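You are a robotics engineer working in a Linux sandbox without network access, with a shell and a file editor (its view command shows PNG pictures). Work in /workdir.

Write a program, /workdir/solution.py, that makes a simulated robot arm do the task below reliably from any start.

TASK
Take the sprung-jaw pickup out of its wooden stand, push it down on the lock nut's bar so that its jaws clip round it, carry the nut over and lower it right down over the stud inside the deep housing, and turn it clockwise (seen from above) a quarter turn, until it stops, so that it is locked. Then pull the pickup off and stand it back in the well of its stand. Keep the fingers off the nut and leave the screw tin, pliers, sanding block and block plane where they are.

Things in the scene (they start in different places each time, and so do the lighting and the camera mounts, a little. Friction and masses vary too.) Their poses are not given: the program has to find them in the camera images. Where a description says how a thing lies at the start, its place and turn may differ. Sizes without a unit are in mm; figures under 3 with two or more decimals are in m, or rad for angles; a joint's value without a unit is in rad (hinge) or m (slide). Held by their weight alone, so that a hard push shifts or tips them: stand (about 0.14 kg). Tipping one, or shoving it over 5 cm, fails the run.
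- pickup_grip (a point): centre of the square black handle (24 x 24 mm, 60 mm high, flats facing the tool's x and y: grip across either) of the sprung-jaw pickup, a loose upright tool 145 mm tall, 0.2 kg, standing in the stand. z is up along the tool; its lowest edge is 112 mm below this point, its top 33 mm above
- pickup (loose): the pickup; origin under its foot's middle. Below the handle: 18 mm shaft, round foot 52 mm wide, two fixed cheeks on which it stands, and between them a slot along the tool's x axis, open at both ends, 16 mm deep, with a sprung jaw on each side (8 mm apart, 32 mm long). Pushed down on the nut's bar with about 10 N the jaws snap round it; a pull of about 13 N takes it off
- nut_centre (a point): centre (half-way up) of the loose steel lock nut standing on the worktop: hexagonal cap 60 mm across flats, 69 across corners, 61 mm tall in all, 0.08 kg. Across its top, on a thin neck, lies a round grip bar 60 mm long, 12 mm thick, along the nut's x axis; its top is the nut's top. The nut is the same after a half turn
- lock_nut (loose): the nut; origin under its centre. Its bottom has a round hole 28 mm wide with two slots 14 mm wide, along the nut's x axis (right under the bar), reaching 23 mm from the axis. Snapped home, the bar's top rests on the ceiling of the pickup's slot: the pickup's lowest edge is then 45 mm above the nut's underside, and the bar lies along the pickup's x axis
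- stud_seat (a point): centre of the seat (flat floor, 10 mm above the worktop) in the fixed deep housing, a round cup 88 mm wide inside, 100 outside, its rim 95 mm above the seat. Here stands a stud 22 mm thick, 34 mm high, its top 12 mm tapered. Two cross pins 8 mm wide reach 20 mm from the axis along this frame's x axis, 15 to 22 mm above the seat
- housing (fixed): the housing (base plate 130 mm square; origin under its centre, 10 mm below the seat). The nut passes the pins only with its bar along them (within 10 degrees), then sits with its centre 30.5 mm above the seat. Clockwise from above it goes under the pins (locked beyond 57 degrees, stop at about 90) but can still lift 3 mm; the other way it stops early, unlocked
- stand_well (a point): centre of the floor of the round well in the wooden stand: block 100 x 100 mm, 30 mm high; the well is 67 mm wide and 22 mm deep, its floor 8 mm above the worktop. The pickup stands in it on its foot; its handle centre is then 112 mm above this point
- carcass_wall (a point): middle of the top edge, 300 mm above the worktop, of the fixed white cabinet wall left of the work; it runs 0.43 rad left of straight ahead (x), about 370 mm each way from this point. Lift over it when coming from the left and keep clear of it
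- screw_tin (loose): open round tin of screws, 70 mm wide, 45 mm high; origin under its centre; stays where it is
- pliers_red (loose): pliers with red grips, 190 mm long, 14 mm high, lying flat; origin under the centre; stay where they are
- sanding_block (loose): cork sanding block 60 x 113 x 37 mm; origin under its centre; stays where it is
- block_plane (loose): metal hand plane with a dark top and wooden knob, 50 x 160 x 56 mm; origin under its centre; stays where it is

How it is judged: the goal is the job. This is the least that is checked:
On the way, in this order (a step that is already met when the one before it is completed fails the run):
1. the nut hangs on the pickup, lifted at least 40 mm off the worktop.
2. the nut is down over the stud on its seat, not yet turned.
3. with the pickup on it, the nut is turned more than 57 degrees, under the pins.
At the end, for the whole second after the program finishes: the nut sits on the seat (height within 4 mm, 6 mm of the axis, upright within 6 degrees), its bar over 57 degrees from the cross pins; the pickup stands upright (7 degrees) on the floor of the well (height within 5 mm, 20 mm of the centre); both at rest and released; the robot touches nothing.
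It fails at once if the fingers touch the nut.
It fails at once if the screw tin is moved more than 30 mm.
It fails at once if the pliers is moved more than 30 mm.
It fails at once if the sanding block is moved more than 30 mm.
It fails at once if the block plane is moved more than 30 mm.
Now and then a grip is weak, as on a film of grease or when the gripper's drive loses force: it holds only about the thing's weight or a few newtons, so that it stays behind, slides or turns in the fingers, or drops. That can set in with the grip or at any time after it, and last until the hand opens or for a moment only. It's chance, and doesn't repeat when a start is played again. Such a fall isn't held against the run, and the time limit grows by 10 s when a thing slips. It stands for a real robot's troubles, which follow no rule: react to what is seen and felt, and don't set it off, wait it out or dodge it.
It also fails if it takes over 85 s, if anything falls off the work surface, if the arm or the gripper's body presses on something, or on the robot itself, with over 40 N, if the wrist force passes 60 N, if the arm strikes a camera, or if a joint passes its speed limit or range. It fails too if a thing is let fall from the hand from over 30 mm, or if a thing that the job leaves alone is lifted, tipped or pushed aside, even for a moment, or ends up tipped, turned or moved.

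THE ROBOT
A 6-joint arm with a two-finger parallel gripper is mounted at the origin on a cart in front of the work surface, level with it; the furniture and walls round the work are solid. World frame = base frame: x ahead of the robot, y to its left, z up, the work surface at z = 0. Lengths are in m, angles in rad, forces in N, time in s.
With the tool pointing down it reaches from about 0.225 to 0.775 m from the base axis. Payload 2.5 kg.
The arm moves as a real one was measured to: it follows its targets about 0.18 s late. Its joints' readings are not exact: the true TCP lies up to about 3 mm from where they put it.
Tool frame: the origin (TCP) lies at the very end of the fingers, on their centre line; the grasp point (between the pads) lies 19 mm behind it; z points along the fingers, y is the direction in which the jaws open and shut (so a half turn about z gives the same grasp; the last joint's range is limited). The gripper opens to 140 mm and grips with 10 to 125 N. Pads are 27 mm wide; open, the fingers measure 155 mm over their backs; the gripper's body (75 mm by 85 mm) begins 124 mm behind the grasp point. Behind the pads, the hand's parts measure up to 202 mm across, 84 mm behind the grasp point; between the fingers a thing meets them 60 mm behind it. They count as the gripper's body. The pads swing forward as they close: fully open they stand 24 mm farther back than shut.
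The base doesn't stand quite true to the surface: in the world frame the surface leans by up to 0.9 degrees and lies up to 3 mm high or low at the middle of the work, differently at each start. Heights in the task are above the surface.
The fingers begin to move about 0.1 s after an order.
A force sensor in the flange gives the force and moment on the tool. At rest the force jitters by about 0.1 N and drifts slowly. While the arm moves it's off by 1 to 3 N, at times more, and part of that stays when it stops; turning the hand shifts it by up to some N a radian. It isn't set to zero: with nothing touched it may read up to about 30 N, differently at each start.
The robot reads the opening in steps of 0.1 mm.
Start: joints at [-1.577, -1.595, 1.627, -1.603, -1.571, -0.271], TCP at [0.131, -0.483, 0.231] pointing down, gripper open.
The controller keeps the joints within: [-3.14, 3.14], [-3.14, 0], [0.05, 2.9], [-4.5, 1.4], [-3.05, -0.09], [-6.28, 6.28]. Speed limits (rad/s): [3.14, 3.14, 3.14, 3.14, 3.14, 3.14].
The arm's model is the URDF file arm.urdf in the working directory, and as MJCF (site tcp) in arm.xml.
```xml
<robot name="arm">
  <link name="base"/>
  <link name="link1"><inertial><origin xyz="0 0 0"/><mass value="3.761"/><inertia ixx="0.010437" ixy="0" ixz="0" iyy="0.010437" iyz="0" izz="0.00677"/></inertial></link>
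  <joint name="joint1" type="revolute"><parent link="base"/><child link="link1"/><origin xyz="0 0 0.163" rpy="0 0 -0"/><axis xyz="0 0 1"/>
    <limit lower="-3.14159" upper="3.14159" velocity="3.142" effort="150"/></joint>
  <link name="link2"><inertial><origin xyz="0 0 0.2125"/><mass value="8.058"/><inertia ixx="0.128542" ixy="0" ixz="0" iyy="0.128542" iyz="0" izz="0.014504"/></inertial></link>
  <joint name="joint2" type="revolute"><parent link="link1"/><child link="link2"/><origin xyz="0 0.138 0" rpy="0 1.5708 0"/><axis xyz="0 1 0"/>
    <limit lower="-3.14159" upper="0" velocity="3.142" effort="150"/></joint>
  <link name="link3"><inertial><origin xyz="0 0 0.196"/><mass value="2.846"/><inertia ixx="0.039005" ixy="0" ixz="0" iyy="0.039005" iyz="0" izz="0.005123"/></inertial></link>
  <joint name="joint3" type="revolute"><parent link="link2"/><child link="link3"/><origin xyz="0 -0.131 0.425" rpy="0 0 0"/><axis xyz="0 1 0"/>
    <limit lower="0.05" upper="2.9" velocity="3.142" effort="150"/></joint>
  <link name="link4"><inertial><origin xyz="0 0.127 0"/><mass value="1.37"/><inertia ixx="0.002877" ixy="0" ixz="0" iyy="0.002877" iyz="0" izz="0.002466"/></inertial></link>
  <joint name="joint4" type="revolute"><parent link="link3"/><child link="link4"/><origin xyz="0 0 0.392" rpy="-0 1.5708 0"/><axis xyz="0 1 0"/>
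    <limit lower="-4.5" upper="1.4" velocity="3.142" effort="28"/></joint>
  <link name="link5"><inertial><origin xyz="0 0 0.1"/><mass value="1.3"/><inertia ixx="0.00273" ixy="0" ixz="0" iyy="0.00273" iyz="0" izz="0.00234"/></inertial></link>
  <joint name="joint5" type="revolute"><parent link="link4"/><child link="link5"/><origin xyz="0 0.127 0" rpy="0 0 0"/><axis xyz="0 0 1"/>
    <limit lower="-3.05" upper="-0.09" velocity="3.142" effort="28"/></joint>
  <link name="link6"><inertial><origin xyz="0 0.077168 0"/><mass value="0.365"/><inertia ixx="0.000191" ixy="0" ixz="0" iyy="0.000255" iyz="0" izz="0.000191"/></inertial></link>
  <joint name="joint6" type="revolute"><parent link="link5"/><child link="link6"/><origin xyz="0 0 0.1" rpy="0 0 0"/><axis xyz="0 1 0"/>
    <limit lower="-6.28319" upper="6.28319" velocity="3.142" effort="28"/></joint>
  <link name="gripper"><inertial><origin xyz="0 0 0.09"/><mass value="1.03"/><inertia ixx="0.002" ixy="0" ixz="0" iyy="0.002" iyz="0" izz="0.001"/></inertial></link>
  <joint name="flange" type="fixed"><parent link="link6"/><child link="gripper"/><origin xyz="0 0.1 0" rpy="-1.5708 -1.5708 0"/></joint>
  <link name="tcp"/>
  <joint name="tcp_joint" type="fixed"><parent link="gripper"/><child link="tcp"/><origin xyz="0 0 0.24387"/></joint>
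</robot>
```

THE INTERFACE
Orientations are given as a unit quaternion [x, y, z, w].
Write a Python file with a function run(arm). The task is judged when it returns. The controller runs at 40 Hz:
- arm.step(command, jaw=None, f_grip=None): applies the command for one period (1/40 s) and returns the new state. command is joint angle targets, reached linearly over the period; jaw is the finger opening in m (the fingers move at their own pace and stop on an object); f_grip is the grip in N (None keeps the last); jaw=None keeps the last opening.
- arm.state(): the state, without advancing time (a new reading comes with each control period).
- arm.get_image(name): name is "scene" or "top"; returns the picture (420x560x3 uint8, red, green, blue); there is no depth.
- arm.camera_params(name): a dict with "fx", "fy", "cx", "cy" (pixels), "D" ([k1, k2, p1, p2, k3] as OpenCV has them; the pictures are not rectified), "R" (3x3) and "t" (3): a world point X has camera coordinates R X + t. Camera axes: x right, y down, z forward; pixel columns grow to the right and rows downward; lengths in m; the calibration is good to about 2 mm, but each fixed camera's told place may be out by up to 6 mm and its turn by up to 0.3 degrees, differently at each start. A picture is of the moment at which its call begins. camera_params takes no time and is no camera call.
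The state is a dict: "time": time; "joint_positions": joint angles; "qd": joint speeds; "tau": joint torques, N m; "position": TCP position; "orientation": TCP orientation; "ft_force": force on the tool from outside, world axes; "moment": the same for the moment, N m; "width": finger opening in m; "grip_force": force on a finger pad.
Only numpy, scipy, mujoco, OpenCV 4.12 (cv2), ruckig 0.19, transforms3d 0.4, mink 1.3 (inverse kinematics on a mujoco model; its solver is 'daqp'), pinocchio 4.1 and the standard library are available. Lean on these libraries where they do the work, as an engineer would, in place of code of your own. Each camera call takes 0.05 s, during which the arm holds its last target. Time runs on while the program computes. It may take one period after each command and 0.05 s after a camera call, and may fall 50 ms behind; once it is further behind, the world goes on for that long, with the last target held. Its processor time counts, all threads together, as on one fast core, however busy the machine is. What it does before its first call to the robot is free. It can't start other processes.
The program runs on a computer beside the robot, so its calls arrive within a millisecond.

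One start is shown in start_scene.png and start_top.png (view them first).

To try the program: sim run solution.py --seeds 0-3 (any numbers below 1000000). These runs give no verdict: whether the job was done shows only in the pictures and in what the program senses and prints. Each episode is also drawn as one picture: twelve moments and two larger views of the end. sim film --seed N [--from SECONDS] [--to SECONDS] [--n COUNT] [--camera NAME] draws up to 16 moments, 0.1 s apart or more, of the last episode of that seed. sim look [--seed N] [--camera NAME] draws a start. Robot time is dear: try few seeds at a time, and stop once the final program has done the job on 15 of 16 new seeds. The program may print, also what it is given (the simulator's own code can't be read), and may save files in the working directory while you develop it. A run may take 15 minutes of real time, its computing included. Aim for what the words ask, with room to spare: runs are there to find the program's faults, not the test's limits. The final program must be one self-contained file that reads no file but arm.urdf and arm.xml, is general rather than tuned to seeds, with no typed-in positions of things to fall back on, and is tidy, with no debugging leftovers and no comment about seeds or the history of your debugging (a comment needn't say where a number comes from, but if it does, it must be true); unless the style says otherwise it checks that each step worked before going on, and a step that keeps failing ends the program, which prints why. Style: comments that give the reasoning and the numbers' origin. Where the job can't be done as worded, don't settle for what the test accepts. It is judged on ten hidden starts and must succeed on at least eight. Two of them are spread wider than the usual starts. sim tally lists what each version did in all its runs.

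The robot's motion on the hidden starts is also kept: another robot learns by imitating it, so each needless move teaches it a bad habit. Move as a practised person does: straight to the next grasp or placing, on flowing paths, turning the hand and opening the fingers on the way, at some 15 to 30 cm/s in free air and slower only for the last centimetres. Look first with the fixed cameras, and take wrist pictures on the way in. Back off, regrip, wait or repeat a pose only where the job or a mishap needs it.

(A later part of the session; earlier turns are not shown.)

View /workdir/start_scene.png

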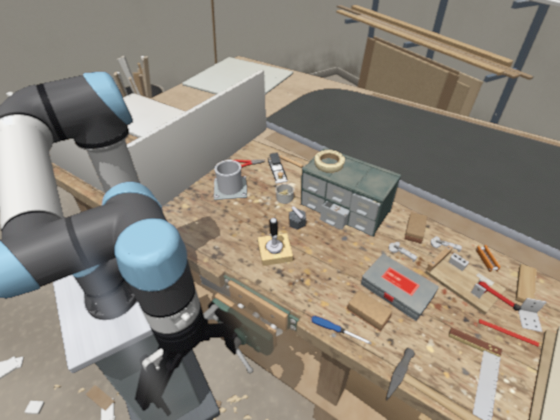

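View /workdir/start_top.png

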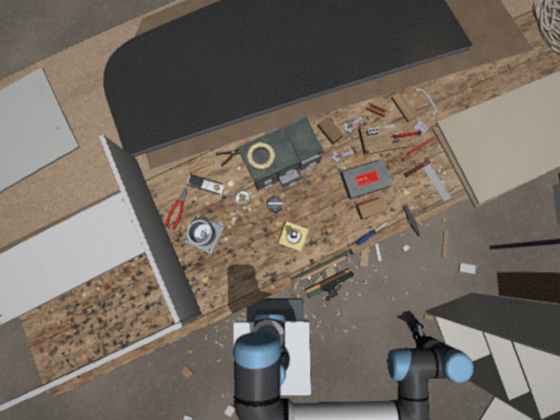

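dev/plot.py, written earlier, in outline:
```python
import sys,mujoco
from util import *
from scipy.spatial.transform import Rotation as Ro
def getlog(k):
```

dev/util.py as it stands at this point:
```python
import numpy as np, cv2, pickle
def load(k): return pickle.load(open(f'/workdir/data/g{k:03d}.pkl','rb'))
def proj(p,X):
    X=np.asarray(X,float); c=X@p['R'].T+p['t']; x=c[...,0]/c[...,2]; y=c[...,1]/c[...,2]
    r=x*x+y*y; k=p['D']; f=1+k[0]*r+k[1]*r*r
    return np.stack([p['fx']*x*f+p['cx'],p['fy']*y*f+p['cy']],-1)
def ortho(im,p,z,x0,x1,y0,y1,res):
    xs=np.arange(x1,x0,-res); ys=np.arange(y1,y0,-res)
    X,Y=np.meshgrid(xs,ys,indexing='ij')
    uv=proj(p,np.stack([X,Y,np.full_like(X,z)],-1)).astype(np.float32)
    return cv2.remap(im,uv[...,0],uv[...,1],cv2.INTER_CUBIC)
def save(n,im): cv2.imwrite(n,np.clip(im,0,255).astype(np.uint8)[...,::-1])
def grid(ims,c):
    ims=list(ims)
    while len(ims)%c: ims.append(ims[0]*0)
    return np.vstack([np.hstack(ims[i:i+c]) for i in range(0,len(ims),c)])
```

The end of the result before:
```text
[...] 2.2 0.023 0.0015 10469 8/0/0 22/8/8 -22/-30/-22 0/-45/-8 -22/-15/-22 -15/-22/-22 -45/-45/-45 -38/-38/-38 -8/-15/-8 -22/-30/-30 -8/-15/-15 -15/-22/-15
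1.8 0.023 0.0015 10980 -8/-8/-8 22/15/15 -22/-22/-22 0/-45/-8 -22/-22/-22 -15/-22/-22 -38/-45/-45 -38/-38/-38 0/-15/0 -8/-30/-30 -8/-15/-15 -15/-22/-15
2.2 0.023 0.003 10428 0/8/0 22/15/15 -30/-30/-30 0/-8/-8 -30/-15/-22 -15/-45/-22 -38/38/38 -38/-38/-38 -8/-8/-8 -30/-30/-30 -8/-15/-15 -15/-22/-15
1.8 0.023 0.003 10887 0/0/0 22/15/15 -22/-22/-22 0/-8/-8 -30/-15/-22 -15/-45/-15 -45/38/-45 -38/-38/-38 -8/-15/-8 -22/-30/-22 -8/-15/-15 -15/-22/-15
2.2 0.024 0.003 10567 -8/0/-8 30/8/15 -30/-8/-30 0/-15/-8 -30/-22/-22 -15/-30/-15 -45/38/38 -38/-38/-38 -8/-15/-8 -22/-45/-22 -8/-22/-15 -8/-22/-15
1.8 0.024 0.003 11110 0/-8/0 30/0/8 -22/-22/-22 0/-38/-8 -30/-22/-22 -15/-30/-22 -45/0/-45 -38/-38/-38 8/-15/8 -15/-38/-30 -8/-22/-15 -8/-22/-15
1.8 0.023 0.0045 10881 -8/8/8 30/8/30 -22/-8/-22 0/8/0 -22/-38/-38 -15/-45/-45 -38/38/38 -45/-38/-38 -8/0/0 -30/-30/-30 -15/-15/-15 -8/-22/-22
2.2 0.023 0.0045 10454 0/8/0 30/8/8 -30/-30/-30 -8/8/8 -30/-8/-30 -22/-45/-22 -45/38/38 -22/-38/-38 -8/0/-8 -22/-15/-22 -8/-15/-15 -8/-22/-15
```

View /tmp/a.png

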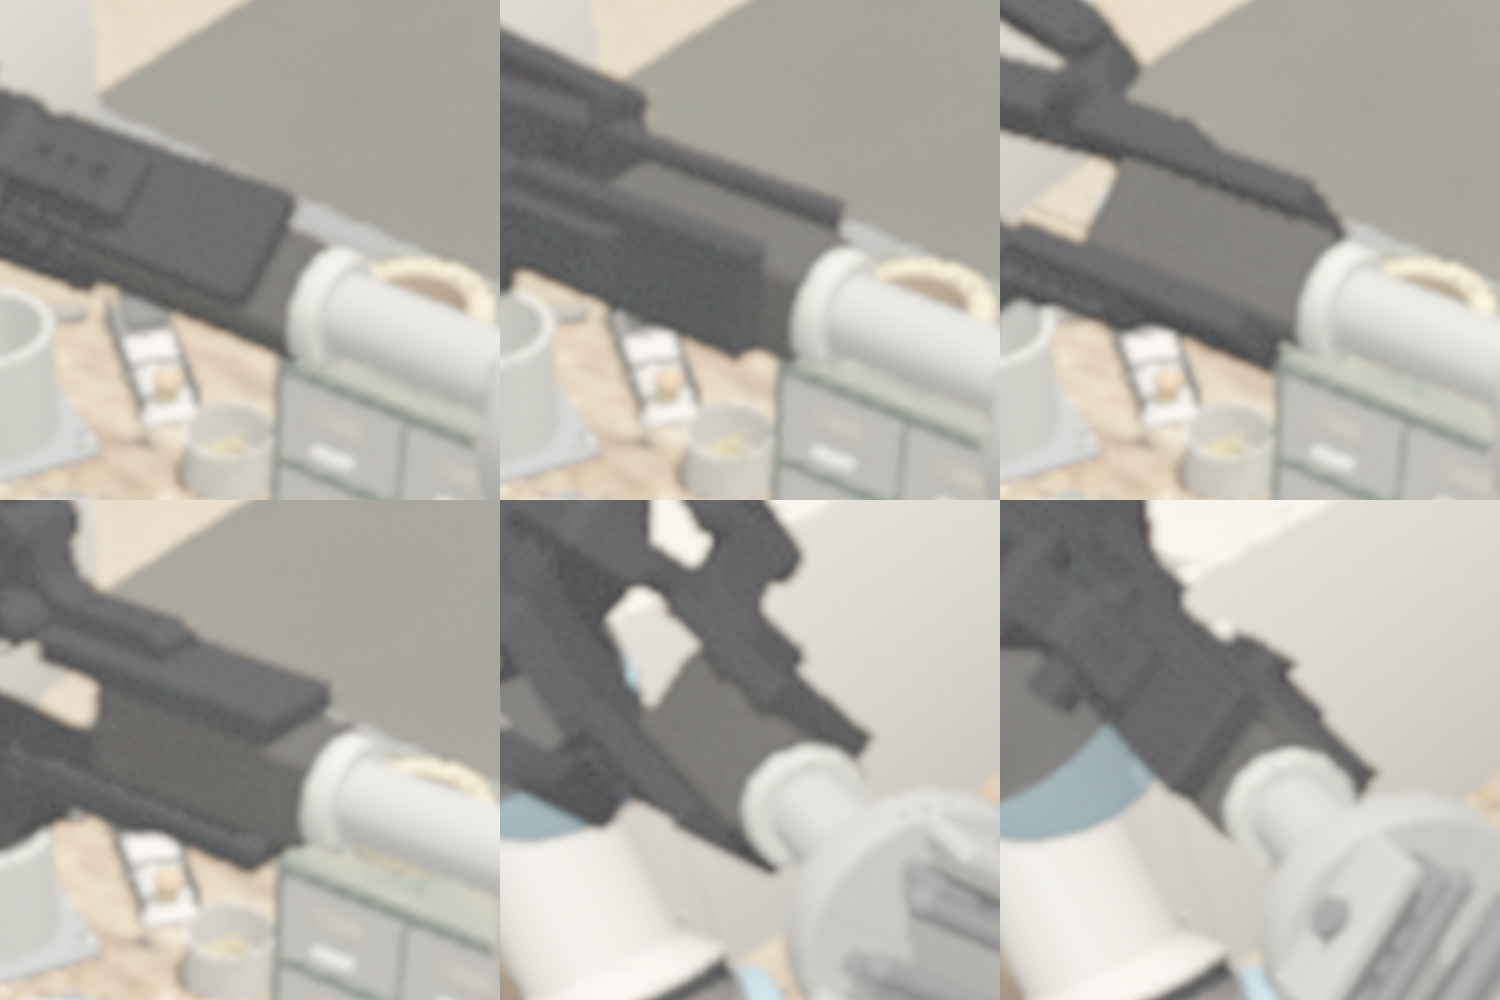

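```bash
cd /workdir/dev; python3 -c "
from plot import *
r,L=getlog(0); np.set_printoptions(suppress=True,precision=2,linewidth=150)
s=(L['t']>24.1)&(L['t']<24.8); print(np.c_[L['t'],L['cp'][:,2]*1e3,L['p'][:,2]*1e3,L['F'][:,2]][s])
s=(L['t']>20.5)&(L['t']<23.9); u=L['cp'][s,2]; y=L['p'][s,2]
from scipy.signal import lfilter
res=[]
for dl in np.arange(0,6,.25):
  for tau in np.arange(.02,.2,.005):
    uu=np.interp(np.arange(len(u))-dl,np.arange(len(u)),u)-u[0]; a=.025/(tau+.025); res.append((np.std(lfilter([a],[1,a-1],uu)+u[0]-y)*1e3,dl*.025,tau))
print(sorted(res)[:3])
s=(L['t']>3.85)&(L['t']<4.4); print(np.c_[L['t'],L['w']*1e3,L['g'],L['F'],L['M']][s])
print([ (n,st['time']) for n,st,_ in r['imgs']][:6], np.diff(L['t']).max())
"
```

```text
[[ 24.11 101.39 101.8   -8.75]
 [ 24.13 101.27 101.76  -8.45]
 [ 24.16 101.14 101.68  -8.4 ]
 [ 24.18 101.02 101.61  -8.38]
 [ 24.21 100.89 101.52  -8.54]
 [ 24.23 100.77 101.42  -8.48]
 [ 24.26 100.64 101.32  -8.46]
 [ 24.28 100.52 101.2   -8.19]
 [ 24.31 100.39 101.12  -5.2 ]
 [ 24.33 100.27 101.09  -3.39]
 [ 24.36 100.14 101.05  -1.67]
 [ 24.38 100.02 101.01  -0.12]
 [ 24.41 100.02 101.     1.6 ]
 [ 24.43 100.02 100.97   3.54]
 [ 24.46 100.02 100.95   5.16]
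 [ 24.48 100.02 100.92   6.09]
 [ 24.51 100.02 100.91   6.87]
 [ 24.53 100.02 100.9    7.6 ]
 [ 24.56 100.02 100.89   8.02]
 [ 24.58 100.02 100.91   8.24]
 [ 24.61 100.02 100.89   8.85]
 [ 24.63 100.02 100.89   8.99]
 [ 24.66 100.02 100.88   8.79]
 [ 24.68 100.02 100.88   9.29]
 [ 24.71 100.02 100.88   9.02]
 [ 24.73 100.02 100.89   9.28]
 [ 24.76 100.02 100.88   9.46]
 [ 24.78 100.02 100.88   9.32]]
[(np.float64(0.2776475840446993), np.float64(0.08750000000000001), np.float64(0.08500000000000002)), (np.float64(0.3029082040426152), np.float64(0.08125), np.float64(0.09000000000000001)), (np.float64(0.36003199344334486), np.float64(0.09375), np.float64(0.08000000000000002))]
[[  3.96  59.94   0.     3.04  -9.01  -7.32  -0.06   0.1   -0.16]
 [  3.98  59.94   0.     3.2   -8.95  -7.27  -0.06   0.11  -0.16]
 [  4.01  59.94   0.     3.07  -8.86  -7.47  -0.06   0.1   -0.16]
 [  4.03  59.94   0.     3.18  -9.44  -7.35  -0.06   0.1   -0.16]
 [  4.06  55.94   0.     3.32  -8.98  -7.44  -0.07   0.11  -0.16]
 [  4.08  50.02   0.     3.14  -9.19  -7.3   -0.06   0.1   -0.15]
 [  4.11  43.96   0.     3.49  -9.01  -7.5   -0.07   0.1   -0.16]
 [  4.13  37.59   0.09   4.1  -10.46  -6.39  -0.28  -0.07  -0.16]
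 [  4.16  31.38   0.11   3.76  -9.82  -6.98  -0.19  -0.06  -0.16]
 [  4.18  25.31  11.92   4.02 -10.08  -8.64  -0.19   0.1   -0.16]
 [  4.21  23.98  38.76   2.46  -8.86  -4.52   0.18   0.4   -0.16]
 [  4.23  23.98  38.78   2.7   -9.22  -5.08   0.14   0.33  -0.16]
 [  4.26  23.98  38.79   2.74  -9.08  -5.32   0.14   0.3   -0.15]
 [  4.28  23.98  38.79   2.67  -8.91  -5.53   0.13   0.3   -0.16]
 [  4.31  23.98  38.79   2.73  -9.11  -5.26   0.14   0.3   -0.16]
 [  4.33  23.98  38.79   2.84  -8.85  -5.36   0.13   0.3   -0.16]
 [  4.36  23.98  38.79   2.76  -8.77  -5.41   0.13   0.3   -0.16]
 [  4.38  23.98  38.79   2.91  -8.92  -5.35   0.14   0.3   -0.16]]
[('top', 0.0), ('scene', 0.2333), ('scene', 3.8333), ('top', 3.8833), ('scene', 5.1333), ('top', 5.1833)] 0.125
```

```bash
cd /workdir/dev; cat > p_vision.py <<'E'
import cv2
import mink
import mujoco
import numpy as np
from ruckig import InputParameter, OutputParameter, Result, Ruckig, Synchronization
from scipy.optimize import least_squares
from scipy.spatial.transform import Rotation

cv2.setNumThreads(1)  # the processor time of all threads counts, so more of them gain nothing

# ---------------------------------------------------------------- sizes, from the task text
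WELL_FLOOR = 0.008       # above the worktop
STAND_TOP = 0.030
SEAT = 0.010
RIM = 0.105
NUT_TOP = 0.061
SNAPPED = 0.045          # pickup's lowest edge above the nut's underside, when clipped on
HANDLE_WIDTH = 0.024
HANDLE_CENTRE = 0.112    # above the pickup's lowest edge
PICKUP_TOP = 0.145
GRASP_DEPTH = 0.019      # grasp point behind the TCP
HANG = HANDLE_CENTRE - GRASP_DEPTH  # pickup's lowest edge below the TCP
QUARTER = np.pi / 2
UP = np.array([0.0, 0.0, 1.0])


class Failure(Exception):
    """The job cannot go on; the message says why."""


def rot_z(angle):
    c, s = np.cos(angle), np.sin(angle)
    return np.array([[c, -s, 0], [s, c, 0], [0, 0, 1]])


def nearest(angle, reference, period):
    """The equivalent of `angle`, which repeats every `period`, closest to `reference`."""
    return reference + (angle - reference + period / 2) % period - period / 2


# ---------------------------------------------------------------- shape models
def ring(radius, corners, phase=0.0):
    a = phase + 2 * np.pi * np.arange(corners) / corners
    return radius * np.c_[np.cos(a), np.sin(a)]


def disc(diameter):
    return ring(diameter / 2, 24 if diameter > 0.03 else 12)


def box(x, y, y_centre=0.0):
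    return np.array([[1, 1], [-1, 1], [-1, -1], [1, -1]]) * [x / 2, y / 2] + [0, y_centre]


def turned(outline, angle):
    return outline @ rot_z(angle)[:2, :2].T


def prism(outline, z0, z1, shades=6, rotation=np.eye(3), centre=np.zeros(3)):
    """Corners, faces, face normals and a colour number per face.

    The sides share `shades` colours; with shades=0 the whole prism has a single one.
    """
    n = len(outline)
    corners = np.r_[np.c_[outline, np.full(n, z0)], np.c_[outline, np.full(n, z1)]]
    edge = np.roll(outline, -1, 0) - outline
    normals = np.r_[[-UP, UP], np.c_[edge[:, 1], -edge[:, 0], np.zeros(n)]]
    faces = [np.arange(n), n + np.arange(n)]
    faces += [np.array([i, (i + 1) % n, n + (i + 1) % n, n + i]) for i in range(n)]
    colours = np.r_[0, 1, 2 + np.arange(n) * shades // n] if shades else np.zeros(n + 2, int)
    return corners @ rotation.T + centre, faces, normals @ rotation.T, colours


class Shape:
    """A stack of convex prisms that can be painted into a picture, far faces first."""

    def __init__(self, *prisms):
        self.faces, self.labels = [], []
        first_corner, self.label_count = 0, 0
        for corners, faces, _, colours in prisms:
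            self.faces += [f + first_corner for f in faces]
            self.labels += (colours + self.label_count + 1).tolist()
            first_corner += len(corners)
            self.label_count += int(colours.max()) + 1
        self.corners = np.vstack([p[0] for p in prisms])
        self.normals = np.vstack([p[2] for p in prisms])
        self.anchors = self.corners[[f[0] for f in self.faces]]
        self.middles = np.vstack([np.tile(p[0].mean(0), (len(p[1]), 1)) for p in prisms])

    def paint(self, canvas, pixels, eye, first_label):
        """`pixels`: the corners on the canvas in 1/16 px; `eye`: the camera in the shape's frame."""
        seen = np.flatnonzero(((eye - self.anchors) * self.normals).sum(1) > 0)
        distance = np.linalg.norm(self.middles[seen] - eye, axis=1)
        for f in seen[np.lexsort((-distance, self.middles[seen, 2] * np.sign(eye[2])))]:
            cv2.fillConvexPoly(canvas, pixels[self.faces[f]], first_label + self.labels[f], cv2.LINE_8, 4)

    def at(self, position, yaw):
        """This shape standing upright, as a (shape, rotation, position) body."""
        return self, rot_z(yaw), np.asarray(position, float)


# Sizes that the task does not give (cap height, plate, foot, cheeks, collar, bevel, top button)
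# were fitted to camera pictures.
HEXAGON = ring(0.0346, 6, np.pi / 6)
NUT_PARTS = (prism(HEXAGON, 0, 0.042),
             prism(ring(0.0062, 8, np.pi / 8), -0.03, 0.03, 8, np.eye(3)[[2, 0, 1]], 0.055 * UP))
NUT = Shape(*NUT_PARTS)
HOUSING = Shape(prism(box(0.13, 0.13), 0, 0.009, 4), prism(disc(0.1015), 0.009, RIM),
                prism(disc(0.0865), RIM, RIM, 0))
STAND = Shape(prism(box(0.1, 0.1), 0, STAND_TOP, 4), prism(disc(0.067), STAND_TOP, STAND_TOP, 0))
JAW_PARTS = (prism(box(0.032, 0.003, 0.0195), 0, 0.016, 4), prism(box(0.032, 0.003, -0.0195), 0, 0.016, 4),
             prism(box(0.032, 0.02), 0.002, 0.016, 0))
FOOT_PART = prism(disc(0.0515), 0.016, 0.026)
SHAFT_PARTS = (prism(disc(0.018), 0.026, 0.078, 3), prism(disc(0.023), 0.078, 0.082, 0))
BEVELLED = np.vstack([turned(np.array([[0.0115, 0.009], [0.009, 0.0115]]), k * QUARTER) for k in range(4)])
HANDLE_PARTS = (prism(BEVELLED, 0.082, 0.142, 0), prism(disc(0.016), 0.142, PICKUP_TOP, 0))
PICKUP = Shape(*JAW_PARTS, FOOT_PART, *SHAFT_PARTS, *HANDLE_PARTS)
PICKUP_IN_WELL = Shape(prism(disc(0.0515), 0.02, 0.026), *SHAFT_PARTS, *HANDLE_PARTS)
PICKUP_BELOW_HAND = Shape(*JAW_PARTS, FOOT_PART, *SHAFT_PARTS)
FINGERS = Shape(prism(box(0.03, 0.044), 0.084, 0.16, 0))


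# ---------------------------------------------------------------- cameras and model fitting
class Camera:
    def __init__(self, params, error=np.zeros(6)):
        """`error`: correction of the told place (3) and turn (3), in world axes."""
        self.params = params
        told = np.asarray(params["R"])
        self.centre = -told.T @ params["t"] + error[:3]
        self.rotation = told @ cv2.Rodrigues(error[3:])[0]
        self.focal = np.array([params["fx"], params["fy"]])
        self.principal = np.array([params["cx"], params["cy"]])

    def project(self, points):
        k1, k2, p1, p2, k3 = self.params["D"]
        local = (points - self.centre) @ self.rotation.T
        p = local[..., :2] / local[..., 2:]
        r2 = (p * p).sum(-1, keepdims=True)
        tangential = np.array([p2, p1])
        scale = 1 + r2 * (k1 + r2 * (k2 + r2 * k3)) + 2 * (p @ tangential)[..., None]
        return (p * scale + r2 * tangential) * self.focal + self.principal

    def level_shift(self, point, pixels):
        """The level displacement of `point` that moves its image by `pixels`."""
        jacobian = (self.project(point + 1e-3 * np.eye(3)[:2]) - self.project(point)).T / 1e-3
        return np.r_[np.linalg.solve(jacobian, pixels), 0]


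def edge_directions(picture, floor):
    """Per pixel, cosine and sine of twice the gradient's angle, fading for gradients under `floor`.

    This ignores which side of an edge is brighter and averages to zero on wood grain.
    """
    gx, gy = (np.atleast_3d(cv2.Sobel(picture, -1, i, 1 - i, scale=1 / 8)) for i in (1, 0))
    xx, yy, xy = (np.einsum("ijk,ijk->ij", a, b) for a, b in ((gx, gx), (gy, gy), (gx, gy)))
    return np.dstack([xx - yy, 2 * xy]) / (xx + yy + floor ** 2)[..., None]


def greyness(picture):
    """1 on metal, 0 on wood (which is redder than it is blue), in light and shadow alike."""
    red, blue = picture[..., 0], picture[..., 2]
    return np.clip(1.5 - 7 * (red - blue) / (red + blue + 1), 0, 1)


class Patch:
    """The part of a picture round some bodies, to which drawings of them are compared.

    A pixel covers 3 to 4 mm, so poses have to be read to a fraction of one: the bodies are drawn
    finer than the picture and blurred like it. Colours and light vary, so each face's colour is
    solved for rather than known.
    """
    FINE = 4
    # Blur with a slight sharpening halo, in linear light; fitted to pictures of both cameras.
    BLUR = 1.8 * cv2.getGaussianKernel(7, 0.8) - 0.8 * cv2.getGaussianKernel(7, 1.5)
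    OUTLIER = 25.0  # colour error (of 255) beyond which a pixel counts for less and less

    def __init__(self, camera, picture, bodies, margin=4, hidden_by=()):
        pixels = np.vstack([camera.project(s.corners @ r.T + t) for s, r, t in bodies])
        size = np.array(picture.shape[1::-1])
        self.origin = np.clip(pixels.min(0) - margin, 0, size - 2 * margin - 2).astype(int)
        end = np.clip(pixels.max(0) + margin + 2, self.origin + 2 * margin + 2, size).astype(int)
        self.camera = camera
        self.picture = picture[self.origin[1]:end[1], self.origin[0]:end[0]].astype(np.float32)
        self.light = 255 * (self.picture / 255) ** 2.2
        self.size = self.picture.shape[:2]
        rows, columns = np.indices(np.multiply(self.size, self.FINE)) // self.FINE
        self.cell = (rows * self.size[1] + columns).ravel()
        self.visible = np.clip(1 - 3 * self.silhouette(hidden_by), 0, 1)

    def draw(self, bodies):
        """Face labels on the fine grid; 0 is the background."""
        canvas = np.zeros(np.multiply(self.size, self.FINE), np.uint8)
        first_label = 0
        for shape, rotation, position in bodies:
            pixels = self.camera.project(shape.corners @ rotation.T + position) - self.origin
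            pixels = np.rint(((pixels + 0.5) * self.FINE - 0.5) * 16).astype(np.int32)
            shape.paint(canvas, pixels, (self.camera.centre - position) @ rotation, first_label)
            first_label += shape.label_count
        return canvas

    def coverage(self, labels, count):
        """Share of each pixel's light that comes from each label."""
        share = np.bincount(self.cell * count + labels.ravel(), minlength=self.size[0] * self.size[1] * count)
        share = share.astype(np.float32).reshape(*self.size, count) / self.FINE ** 2
        return cv2.sepFilter2D(share, -1, self.BLUR, self.BLUR).reshape(share.shape)

    def silhouette(self, bodies):
        return np.clip(self.coverage(self.draw(bodies) > 0, 2)[..., 1], 0, 1)

    def explain(self, bodies):
        """Colour the drawing to suit the picture. Returns the error left, and a function that
        draws other poses in the same colours and returns the change."""
        labels = self.draw(bodies)
        used = np.flatnonzero(np.bincount(labels.ravel()))
        index = np.zeros(256, np.intp)
        index[used] = np.arange(len(used))
        cover = self.coverage(index[labels], len(used))
        a, light = cover.reshape(-1, len(used)), self.light.reshape(-1, 3)
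        weighted = a * self.visible.reshape(-1, 1)
        # Slivers of faces are held near the mean colour under them, or they would take any colour.
        positive = np.maximum(weighted, 0)
        mean = positive.T @ light / (positive.sum(0)[:, None] + 1e-3)
        colours = np.linalg.solve(weighted.T @ a + 0.3 * np.eye(len(used)), weighted.T @ light + 0.3 * mean)
        colours = colours.astype(np.float32)
        # Large faces and the background may also vary locally: shadows, grain, other things.
        flat_error = self.light - cover @ colours
        pure = (cover > 0.9) * self.visible[..., None]
        local = []
        for k in np.flatnonzero(pure.sum((0, 1)) > 12):
            spread = cv2.GaussianBlur(np.dstack([flat_error * pure[..., [k]], pure[..., k]]), (9, 9), 1.5)
            local.append((k, spread[..., :3] / (spread[..., 3:] + 0.02)))

        def colour(share):
            return share @ colours + sum(share[..., [k]] * field for k, field in local)

        def change(moved):
            return colour(self.coverage(index[self.draw(moved)], len(used)) - cover)

        return self.light - colour(cover), change

    def misfit(self, bodies):
        error, _ = self.explain(bodies)
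        return (self.visible * np.log1p((error ** 2).sum(2) / self.OUTLIER ** 2)).sum()

    def fit(self, model, start, steps, rounds=7):
        """Robust Gauss-Newton on the parameters of `model` (parameters -> bodies).

        `steps` should each move the outline by about a third of a pixel.
        """
        p, steps = np.array(start, float), np.asarray(steps)
        for k in range(rounds):
            error, change = self.explain(model(p))
            side = (-1) ** k  # alternating one-sided differences leave no bias
            jacobian = np.array([side * change(model(p + side * d)).ravel() for d in np.diag(steps)])
            weighted = jacobian * np.repeat(self.visible / (1 + (error ** 2).sum(2) / self.OUTLIER ** 2), 3)
            update = np.linalg.solve(weighted @ jacobian.T + 200 * np.eye(len(p)), weighted @ error.ravel())
            p += np.clip(1.3 * update, -3, 3) * steps  # local colours hide part of the error, hence 1.3
        return p

    def match(self, bodies, reach):
        """Whole-pixel shift (up to `reach`) that best lays the silhouette on edges, and how well, up to 1."""
        template = edge_directions(self.silhouette(bodies), 0.15) * self.visible[..., None]
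        template = template[reach:-reach, reach:-reach]
        score = cv2.matchTemplate(edge_directions(self.picture, 10.0), template, cv2.TM_CCORR)
        row, column = np.unravel_index(score.argmax(), score.shape)
        return np.array([column, row]) - reach, score.max() / (np.linalg.norm(template, axis=2).sum() + 1e-6)


def locate(camera, picture, model, start, steps, reach, hidden_by=(), rounds=7):
    """Fit `model`, whose first parameters are x and y, up to `reach` pixels from `start`.

    Returns the parameters, the score of the outline match and the patch.
    """
    p = np.array(start, float)
    shift, score = Patch(camera, picture, model(p), reach + 3, hidden_by).match(model(p), reach)
    shape, rotation, position = model(p)[0]
    p[:2] += camera.level_shift(position + rotation @ shape.corners.mean(0), shift)[:2]
    patch = Patch(camera, picture, model(p), 4, hidden_by)
    return patch.fit(model, p, steps, rounds), score, patch


# ---------------------------------------------------------------- searching the worktop
CELL = 0.004  # about one pixel of the top camera
GRID_X, GRID_Y = np.meshgrid(np.arange(0.16, 0.86, CELL), np.arange(-0.58, 0.58, CELL), indexing="ij")


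class PlanView:
    """A picture laid onto a level plane, to score outlines at every grid point at once."""
    BORDER = 24

    def __init__(self, camera, picture, height):
        x, y = GRID_X[::2, ::2], GRID_Y[::2, ::2]
        pixels = camera.project(np.dstack([x, y, np.full_like(x, height)])).astype(np.float32)
        pixels = cv2.warpAffine(pixels, 2.0 * np.eye(2, 3), GRID_X.shape[::-1], borderMode=cv2.BORDER_REPLICATE)
        plan = cv2.remap(picture, pixels, None, cv2.INTER_LINEAR)
        self.cos, self.sin = (np.pad(c, self.BORDER) for c in cv2.split(edge_directions(plan, 12.0)))
        self.grey = np.pad(greyness(plan), self.BORDER)
        self.brightness = np.pad(np.log(plan[..., 1] + 10), self.BORDER)

    def mean(self, field, points):
        """Mean of `field` over `points`, taken relative to each grid point."""
        rows, columns = GRID_X.shape
        total = np.zeros((rows, columns), np.float32)
        for i, j in np.rint(points / CELL).astype(int) + self.BORDER:
            total += field[i:i + rows, j:j + columns]
        return total / len(points)

    def outline(self, polygon):
        total, count = 0, 0
        for a, side in zip(polygon, np.roll(polygon, -1, 0) - polygon):
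            n = max(1, round(np.linalg.norm(side) / (3 * CELL)))
            angle = 2 * np.arctan2(side[1], side[0])
            across = cv2.addWeighted(self.cos, np.cos(angle), self.sin, -np.sin(angle), 0)
            total = total + n * self.mean(across, a + np.outer((np.arange(n) + 0.5) / n, side))
            count += n
        return total / count


def best_place(name, score_at_yaw, period, score, least, taken):
    """Grid search over x, y and yaw, away from the (position, radius) discs `taken`."""
    yaws = np.arange(-period / 2, period / 2 - 1e-6, np.radians(10))
    turning = np.array([score_at_yaw(yaw) for yaw in yaws])
    total = turning.max(0) + score
    for position, radius in taken:
        total[np.hypot(GRID_X - position[0], GRID_Y - position[1]) < radius] = 0
    i, j = np.unravel_index(total.argmax(), total.shape)
    DEBUG(name, total[i, j], np.where(np.hypot(GRID_X - GRID_X[i, j], GRID_Y - GRID_Y[i, j]) > .04, total, 0).max())
    if total[i, j] < least:
        raise Failure(f"cannot find the {name}")
    return np.array([GRID_X[i, j], GRID_Y[i, j], yaws[turning[:, i, j].argmax()]])


def circles_in_both(top, scene, *circles):
    """The two cameras may disagree by some 15 mm, so the scene's score is spread that far."""
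    in_top, in_scene = (sum(view.outline(c) for c in circles) for view in (top, scene))
    return in_top + cv2.dilate(in_scene, np.ones((9, 9), np.uint8))


def find_housing(cameras, pictures):
    """A grey ring at rim height over a 130 mm square."""
    plate = PlanView(cameras["top"], pictures["top"], SEAT)
    top, scene = (PlanView(cameras[n], pictures[n], RIM) for n in ("top", "scene"))
    rim = circles_in_both(top, scene, ring(0.05, 20), ring(0.043, 20)) + top.mean(top.grey, ring(0.04, 8))
    return best_place("housing", lambda yaw: plate.outline(turned(box(0.13, 0.13), yaw)), QUARTER, rim / 2, 1.6, [])


def find_stand(cameras, pictures, taken):
    """A wooden 100 mm square with the pickup's grey foot in its middle."""
    top, scene = (PlanView(cameras[n], pictures[n], STAND_TOP) for n in ("top", "scene"))
    foot = circles_in_both(top, scene, ring(0.026, 12))
    foot += top.mean(top.grey, ring(0.018, 8)) - top.mean(top.grey, ring(0.043, 12))
    return best_place("stand", lambda yaw: top.outline(turned(box(0.1, 0.1), yaw)), QUARTER, foot / 2, 1.0, taken)


def find_nut(cameras, pictures, taken):
    """A grey hexagon on wood, crossed by a brighter bar (which tells it from the screw tin)."""
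    top = PlanView(cameras["top"], pictures["top"], 0.05)
    along = np.c_[np.linspace(-0.02, 0.02, 6), np.zeros(6)]
    beside = np.r_[along + [0, 0.011], along - [0, 0.011]]

    def score(yaw):
        bar = top.mean(top.brightness, turned(along, yaw)) - top.mean(top.brightness, turned(beside, yaw))
        edges = top.outline(turned(HEXAGON, yaw)) + top.outline(turned(box(0.06, 0.01), yaw))
        return edges + np.minimum(2 * bar, 0.6)

    blob = top.mean(top.grey, ring(0.022, 8)) - top.mean(top.grey, ring(0.048, 12)) / 2
    return best_place("nut", score, np.pi, blob, 1.6, taken)
E
cat > p_survey.py <<'E'


def photograph(arm, top=3):
    """The top camera is the noisy one, so several of its pictures are averaged."""
    return {"top": np.mean([arm.get_image("top") for _ in range(top)], 0, dtype=np.float32),
            "scene": arm.get_image("scene").astype(np.float32)}


def handle_yaw(patches, models):
    """Turn of the square handle (which repeats every quarter turn) that suits both pictures best.

    It is only 7 pixels wide, so this is good to about 10 degrees; the closing pads square up the rest.
    """
    yaws = np.radians(np.arange(-45, 45, 7.5))
    misfit = sum(np.array([patch.misfit(model(yaw)) for yaw in yaws]) for patch, model in zip(patches, models))
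    misfit = misfit + (np.roll(misfit, 1) + np.roll(misfit, -1)) / 2
    return yaws[misfit.argmin()]


def pin_yaw(camera, picture, centre, plate_yaw):
    """The pins run along one of the plate's two axes: the one on which the seat looks less even."""
    def unevenness(yaw):
        x, y = np.meshgrid(np.r_[-0.022:-0.014:5j, 0.014:0.022:5j], np.linspace(-0.009, 0.009, 9))
        points = np.dstack([x, y, np.full_like(x, SEAT + 0.02)]) @ rot_z(yaw).T + centre
        grey = cv2.remap(picture[..., 1], camera.project(points).astype(np.float32), None, cv2.INTER_LINEAR)
        return [np.abs(np.diff(half.mean(1), 2)).mean() for half in (grey[:, :5], grey[:, 5:])]

    yaw = nearest(plate_yaw, 0, QUARTER)
    a, b = unevenness(yaw), unevenness(yaw + QUARTER)
    DEBUG('pins', np.round(a, 2), np.round(b, 2))
    return yaw + QUARTER if min(b) > max(a) + 0.3 else yaw


class Layout:
    """Where everything stands, from the two fixed cameras, and those cameras' corrected poses."""
    # Height of the middle of each thing's outline: there a fit depends least on the worktop's lean.
    SIGHTED_AT = {"housing": 0.06, "stand": 0.025, "pickup": 0.08, "nut": 0.04}

    def __init__(self, arm):
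        self.cameras = {name: Camera(arm.camera_params(name)) for name in ("top", "scene")}
        pictures = photograph(arm)
        housing = find_housing(self.cameras, pictures)
        stand = find_stand(self.cameras, pictures, [(housing, 0.1)])
        nut = find_nut(self.cameras, pictures, [(housing, 0.08), (stand, 0.06)])

        seen, patches, handles = {}, [], []
        for name, camera in self.cameras.items():
            picture, reach = pictures[name], 1 if name == "top" else 6
            found = seen[name] = {}
            found["housing"], s1, _ = locate(camera, picture, lambda p: [HOUSING.at([*p[:2], 0], p[2])],
                                            housing, [0.001, 0.001, 0.02], reach)

            def stand_with_pickup(p, yaw=0.0):
                return [STAND.at([*p[:2], 0], p[2]), PICKUP_IN_WELL.at([*(p[:2] + p[3:]), WELL_FLOOR], yaw)]

            def in_front_of(place, *bodies):
                far = np.linalg.norm(place[:2] - camera.centre[:2])
                return [b for b in bodies if np.linalg.norm(b[2][:2] - camera.centre[:2]) < far]

            cup = HOUSING.at([*found["housing"][:2], 0], found["housing"][2])
            p, s2, patch = locate(camera, picture, stand_with_pickup, [*stand, 0, 0],
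                                 [0.001, 0.001, 0.02, 0.001, 0.001], reach, in_front_of(stand, cup))
            found["stand"], found["pickup"] = p[:3], np.r_[p[:2] + p[3:], 0]
            patches.append(patch)
            handles.append(lambda yaw, p=p: stand_with_pickup(p, yaw))
            found["nut"], s3, _ = locate(camera, picture, lambda p: [NUT.at([*p[:2], 0], p[2])], nut,
                                        [0.001, 0.001, 0.04], reach, in_front_of(nut, cup, *stand_with_pickup(p)))
            DEBUG(name, 'scores', s1, s2, s3)

        self.place = self.adjust(seen)
        self.yaw = {thing: np.mean([found[thing][2] for found in seen.values()]) for thing in self.SIGHTED_AT}
        self.yaw["pickup"] = handle_yaw(patches, handles)
        self.yaw["housing"] = pin_yaw(self.cameras["top"], pictures["top"], self.place["housing"], self.yaw["housing"])

    def adjust(self, seen):
        """One least-squares fit of the things' places, the worktop's plane and both cameras' errors.

        This leaves a shift of a few mm common to everything, but gets the things right relative
        to each other and to the cameras, which is what the later looks at the hand need.
        """
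        heights = np.array(list(self.SIGHTED_AT.values()))
        told = {name: np.array([found[thing][:2] for thing in self.SIGHTED_AT]) for name, found in seen.items()}
        pixels = {name: self.cameras[name].project(np.c_[xy, heights]) for name, xy in told.items()}
        self.middle = told["top"].mean(0)
        # Spreads of about half the task's limits: 6 mm and 0.3 degrees, 3 mm and 0.9 degrees.
        spread = np.r_[np.tile([0.003] * 3 + [0.0025] * 3, 2), 0.0017, 0.007, 0.007]

        def unpack(v):
            errors = v[:15] * spread
            cameras = {name: Camera(self.cameras[name].params, e) for name, e in zip(seen, errors[:12].reshape(2, 6))}
            xy = told["top"] + 0.001 * v[15:].reshape(-1, 2)
            return cameras, np.c_[xy, errors[12] + (xy - self.middle) @ errors[13:]], errors[12:]

        def residuals(v):
            cameras, places, plane = unpack(v)
            points = places + np.outer(heights, np.r_[-plane[1:], 1])
            return np.r_[v[:15], np.ravel([cameras[n].project(points) - pixels[n] for n in seen]) / 0.2]  # 0.2 px

        solution = least_squares(residuals, np.zeros(15 + 2 * len(heights)), method="lm", xtol=1e-3, ftol=1e-3)
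        self.cameras, places, self.plane = unpack(solution.x)
        DEBUG('adjust', round(2 * solution.cost, 1), np.round(self.plane * 1e3, 1), np.round(np.abs(solution.fun[15:]).max(), 1))
        return dict(zip(self.SIGHTED_AT, places))
E
cat > t9.py <<'E'
from util import *
import time,sys
def DEBUG(*a): print(*[round(float(x),2) if isinstance(x,(float,np.floating)) else x for x in a],end=' | ')
exec(open('p_vision.py').read()); exec(open('p_survey.py').read())
class Fake:
    def __init__(s,d): s.d=d; s.i=0
    def camera_params(s,n): return s.d[n+'_p']
    def get_image(s,n): s.i+=1; return s.d[n][s.i%6]
for k in range(12):
    t=time.process_time(); L=Layout(Fake(load(k))); print('\n  ',k,round(time.process_time()-t,2),{n:(np.round(L.place[n]*1e3,1).tolist(),round(L.yaw[n]*57.3)) for n in L.place})
E
export OPENBLAS_NUM_THREADS=1; python3 t9.py
```

```text
housing 2.67 1.32 | stand 1.54 1.02 | nut 2.78 2.09 | top scores 0.57 0.6 0.39 | scene scores 0.58 0.41 0.57 | adjust 27.3 [ 0.3  8.1 10. ] 2.7 | pins [4.61 1.76] [1.78 1.15] | 
   0 0.71 {'housing': ([483.5, -123.4, -2.5], 18), 'stand': ([588.4, 252.6, 2.1], -28), 'pickup': ([593.2, 254.0, 2.2], 0), 'nut': ([491.7, 45.3, -0.7], -7)}
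housing 2.34 1.11 | stand 1.81 1.09 | nut 2.65 2.21 | top scores 0.45 0.75 0.48 | scene scores 0.47 0.49 0.58 | adjust 3.4 [-0.1 -1.  -0.3] 0.6 | pins [4.   1.89] [1.68 0.76] | 
   1 0.66 {'housing': ([591.1, 274.9, -0.3], -8), 'stand': ([433.9, -98.9, -0.0], 26), 'pickup': ([431.8, -98.1, -0.0], 8), 'nut': ([564.5, 109.7, -0.2], -37)}
housing 2.65 1.15 | stand 1.64 0.96 | nut 2.73 2.1 | top scores 0.5 0.65 0.41 | scene scores 0.57 0.51 0.39 | adjust 6.3 [ 0.1  0.5 10.2] 0.6 | pins [0.67 4.15] [4.18 0.63] | 
   2 0.69 {'housing': ([532.1, -196.6, -2.8], -35), 'stand': ([497.6, 301.1, 2.3], -22), 'pickup': ([499.2, 301.2, 2.3], -38), 'nut': ([622.7, -68.1, -1.5], 33)}
housing 2.66 1.32 | stand 1.83 1.03 | nut 2.56 2.07 | top scores 0.67 0.68 0.43 | scene scores 0.57 0.53 0.54 | adjust 4.6 [-0.1  4.7 -2.3] 1.0 | pins [3.44 4.63] [1.37 1.37] | 
   3 0.69 {'housing': ([402.6, 201.4, -0.8], -27), 'stand': ([452.1, -152.6, 0.2], 5), 'pickup': ([449.7, -153.0, 0.2], 0), 'nut': ([513.7, 101.8, -0.1], -9)}
housing 2.7 1.3 | stand 1.73 1.02 | nut 2.88 2.2 | top scores 0.66 0.59 0.52 | scene scores 0.65 0.51 0.59 | adjust 9.7 [ 0.2  0.1 -3.1] 1.3 | pins [3.04 1.24] [0.72 0.67] | 
   4 0.62 {'housing': ([592.5, -144.6, 0.9], -26), 'stand': ([493.8, 199.6, -0.1], -25), 'pickup': ([495.4, 201.6, -0.1], -30), 'nut': ([491.8, 70.3, 0.3], 38)}
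housing 2.54 1.28 | stand 1.68 1.09 | nut 2.84 2.17 | top scores 0.53 0.56 0.51 | scene scores 0.56 0.6 0.67 | adjust 2.3 [-0.1  0.1  4. ] 0.5 | pins [1.54 2.22] [1.22 0.99] | 
   5 0.72 {'housing': ([497.2, 204.7, 0.8], -36), 'stand': ([473.0, -150.5, -0.6], -12), 'pickup': ([476.3, -149.7, -0.6], -23), 'nut': ([476.1, 27.1, 0.1], -32)}
housing 2.57 1.16 | stand 1.47 0.94 | nut 2.77 2.01 | top scores 0.59 0.64 0.36 | scene scores 0.58 0.47 0.56 | adjust 2.6 [ 0.5 -0.4  1.2] 0.5 | pins [2.39 0.64] [0.2  0.81] | 
   6 0.75 {'housing': ([554.7, -170.9, 0.2], -14), 'stand': ([494.4, 197.0, 0.6], -7), 'pickup': ([493.7, 195.9, 0.6], -45), 'nut': ([540.3, 63.2, 0.5], -4)}
housing 2.54 1.13 | stand 1.71 0.96 | nut 2.67 2.21 | top scores 0.54 0.64 0.46 | scene scores 0.53 0.59 0.61 | adjust 6.4 [ 0.  -0.5  8.4] 0.8 | pins [2.74 3.37] [1.04 0.96] | 
   7 1.0 {'housing': ([473.8, 249.2, 2.9], 27), 'stand': ([520.3, -287.0, -1.7], -16), 'pickup': ([519.6, -288.3, -1.7], -38), 'nut': ([516.6, -13.0, 0.6], 26)}
housing 2.51 1.2 | stand 1.65 1.12 | nut 3.02 2.13 | top scores 0.53 0.73 0.45 | scene scores 0.57 0.42 0.6 | adjust 3.4 [ 0.2 -2.6 -3.9] 0.8 | pins [3.57 2.  ] [0.92 1.16] | 
   8 1.6 {'housing': ([537.8, -274.2, 1.5], -10), 'stand': ([568.5, 243.7, -0.6], 17), 'pickup': ([569.4, 242.9, -0.6], -8), 'nut': ([451.9, 96.0, 0.3], -8)}
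housing 2.6 1.45 | stand 1.74 0.99 | nut 2.74 2.07 | top scores 0.58 0.65 0.43 | scene scores 0.58 0.61 0.55 | adjust 8.8 [ 0.  -1.8  1.5] 1.3 | pins [4.41 2.23] [2.48 0.73] | 
   9 1.05 {'housing': ([463.4, 181.8, 0.5], 33), 'stand': ([575.9, -94.7, -0.2], 16), 'pickup': ([576.7, -93.0, -0.1], -15), 'nut': ([569.0, 36.2, 0.1], -91)}
housing 2.49 1.09 | stand 1.53 1.03 | nut 2.61 2.05 | top scores 0.54 0.47 0.41 | scene scores 0.58 0.35 0.55 | adjust 17.7 [0.6 2.5 6. ] 2.2 | pins [4.79 5.11] [1.56 2.13] | 
   10 0.71 {'housing': ([569.0, -272.3, -1.8], 27), 'stand': ([629.7, 280.4, 1.7], -20), 'pickup': ([633.8, 279.4, 1.7], -15), 'nut': ([646.6, 128.3, 0.8], -34)}
housing 2.58 1.17 | stand 1.75 0.87 | nut 2.62 2.2 | top scores 0.44 0.67 0.28 | scene scores 0.54 0.51 0.55 | adjust 1.4 [-0.2  0.3 -1.8] 0.5 | pins [1.36 0.88] [0.54 0.59] | 
   11 0.71 {'housing': ([506.3, -202.9, 0.3], -30), 'stand': ([462.9, 246.3, -0.5], -27), 'pickup': ([462.9, 246.2, -0.5], -15), 'nut': ([488.9, 53.8, -0.2], -71)}
```

```bash
cd /workdir/dev; export OPENBLAS_NUM_THREADS=1; cat > t10.py <<'E'
from util import *
import time,sys
def DEBUG(*a): pass
exec(open('p_vision.py').read()); exec(open('p_survey.py').read())
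class Fake:
    def __init__(s,d): s.d=d; s.i=0
    def camera_params(s,n): return s.d[n+'_p']
    def get_image(s,n): s.i+=1; return s.d[n][s.i%6]
np.set_printoptions(suppress=True,precision=1,linewidth=200)
of=Patch.fit
def f(self,model,start,steps,rounds=7):
    p=of(self,model,start,steps,rounds); q=of(self,model,p,steps,20); print('   ',((q-p)/steps),end=''); return q
Patch.fit=f
oa=Layout.adjust
def adj(self,seen):
    r=oa(self,seen); print('\n      diffs',*[(seen['scene'][t]-seen['top'][t])[:2]*1e3 for t in r]); return r
Layout.adjust=adj
def DEBUG(*a):
    if a[0]=='adjust': print(a[1],a[3],end='')
for k in range(12): print(k,end=''); L=Layout(Fake(load(k)))
E
python3 t10.py
```

```text
0    [-0.1  0.  -0.3]    [-0.1 -0.2 -0.4 -0.1 -0. ]    [-0.4 -3.1  0.1]    [-0.1 -0.1 -0.1]    [-0.   0.  -0.4  0.1  0.3]    [0.7 2.8 0.3]11.9 1.6
      diffs [-3.4  4.1] [-0.4 10.1] [ 1.2 14.9] [-3.8  7.4]
1    [-0.1 -0.  -0.7]    [-0.1  0.1 -0.3 -0.1 -0.2]    [1.8 3.1 0. ]    [-0.2 -0.2 -0.5]    [-0.2 -0.3 -0.3  0.1  0.3]    [ 0.3  0.3 -0.4]9.6 1.7
      diffs [ 5.7 -6.9] [ 6.2 -6.3] [ 6.7 -5.7] [ 3.2 -9.7]
2    [-0.1  0.  -0.4]    [-0.1 -0.1 -0.3 -0.2 -0. ]    [ 0.4 -0.5 -0.2]    [-0.2 -0.2 -0.7]    [-0.1 -0.2  0.3  0.1  0.2]    [ 0.2 -0.3 -0.2]6.8 0.6
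      diffs [-9.1  1.1] [-6.6  9.3] [-5.6 10.5] [-7.8  4.1]
3    [ 0.1 -0.2 -0.4]    [-0.1  0.1 -0.1 -0.1 -0.2]    [-0.6  1.6 -0.2]    [-0.  -0.3 -0.2]    [-0.  -0.2 -0.1 -0.3 -0.2]    [-0.5 -0.9 -0.2]1.8 0.5
      diffs [-2.7 -2.6] [-1.2  0.5] [-2.3  0.1] [-1.8 -0.5]
4    [-0.2 -0.1 -0.8]    [-0.5 -0.7  0.2  0.5  0.9]    [ 0.5 -1.  -0. ]    [-0.2 -0.2 -0.4]    [ 0.   0.2 -0.   0.9  2. ]    [-0.1 -0.2 -0.1]13.1 1.6
      diffs [3.2 1.6] [-0.4  2.6] [0. 5.] [-2.1  4.7]
5    [-0.   0.  -0.3]    [-0.1 -0.   0.   0.  -0.2]    [-0.9 -1.3  0.1]    [-0.2 -0.1 -0.5]    [-0.1 -0.1 -0.2  0.2 -0. ]    [ 0.   0.3 -0.2]5.6 1.2
      diffs [-0.3  0.9] [ 0.3 -1.4] [ 0.8 -2. ] [2.1 1.5]
6    [ 0.3  0.2 -0.3]    [-0.3 -0.2 -0.3  0.3 -0.2]    [-1.2  0.6  0.1]    [-0.1 -0.1  0.1]    [-0.1 -0.3 -0.3  0.  -0. ]    [-0.5 -0.5 -0.1]3.3 0.6
      diffs [3.1 7.6] [ 3.2 10.1] [ 3.  11.8] [3.4 8.4]
7    [ 0.   0.  -0.2]    [-0.   0.1 -0.2  0.  -0.2]    [ 0.4 -2.1 -0.1]    [-0.4 -0.6 -1.8]    [-0.1 -0.2 -0.1 -0.2 -0.4]    [-0.1 -0.1  0. ]11.1 1.4
      diffs [-2.   4.5] [-7.4 -1.5] [-6.  -0.5] [-5.   4.5]
8    [-0.1  0.   0.4]    [-0.3 -0.3 -0.1  0.1  0. ]    [-0.1  0.4 -0.1]    [-0.1 -0.1 -0. ]    [-0.1  0.  -0.2 -0.1 -0.2]    [0.1 0.4 0.1]3.1 0.8
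      diffs [7.  0.4] [ 4.7 -1.8] [ 5.4 -0.3] [6.5 0.6]
9    [-0.1 -0.  -0.1]    [-0.3 -0.1 -0.4  0.3 -0. ]    [ 0.1 -0.6 -0.3]    [-0.1 -0.1 -0.1]    [-0.  -0.  -0.2  0.8  0.6]    [0.4 0.2 0.1]7.4 1.2
      diffs [-9.   5.7] [-8.5  4.2] [-7.9  4.5] [-6.4  3. ]
10    [-0.  -0.1  0.1]    [-2.2 -3.7 -0.5  2.   3. ]    [-0.1  0.  -0.2]    [-0.1 -0.1 -0.2]    [-0.4 -0.4 -0.1  0.1 -0.1]    [-0.8 -1.3 -0.3]8.0 1.3
      diffs [4.8 1.9] [7.7 9.2] [ 8.8 13.9] [6.8 8.6]
11    [ 0.1  0.1 -0.9]    [-0.3 -0.4  0.2  0.3  0.3]    [-0.  -0.  -0.2]    [-0.1 -0.1 -0.6]    [-0.1 -0.2 -0.1 -0.   0.1]    [-0.5 -0.3 -0.2]1.0 0.3
      diffs [-0.4 -4.8] [-1.1 -6.6] [-1.2 -7.1] [-0.2 -5.8]
```

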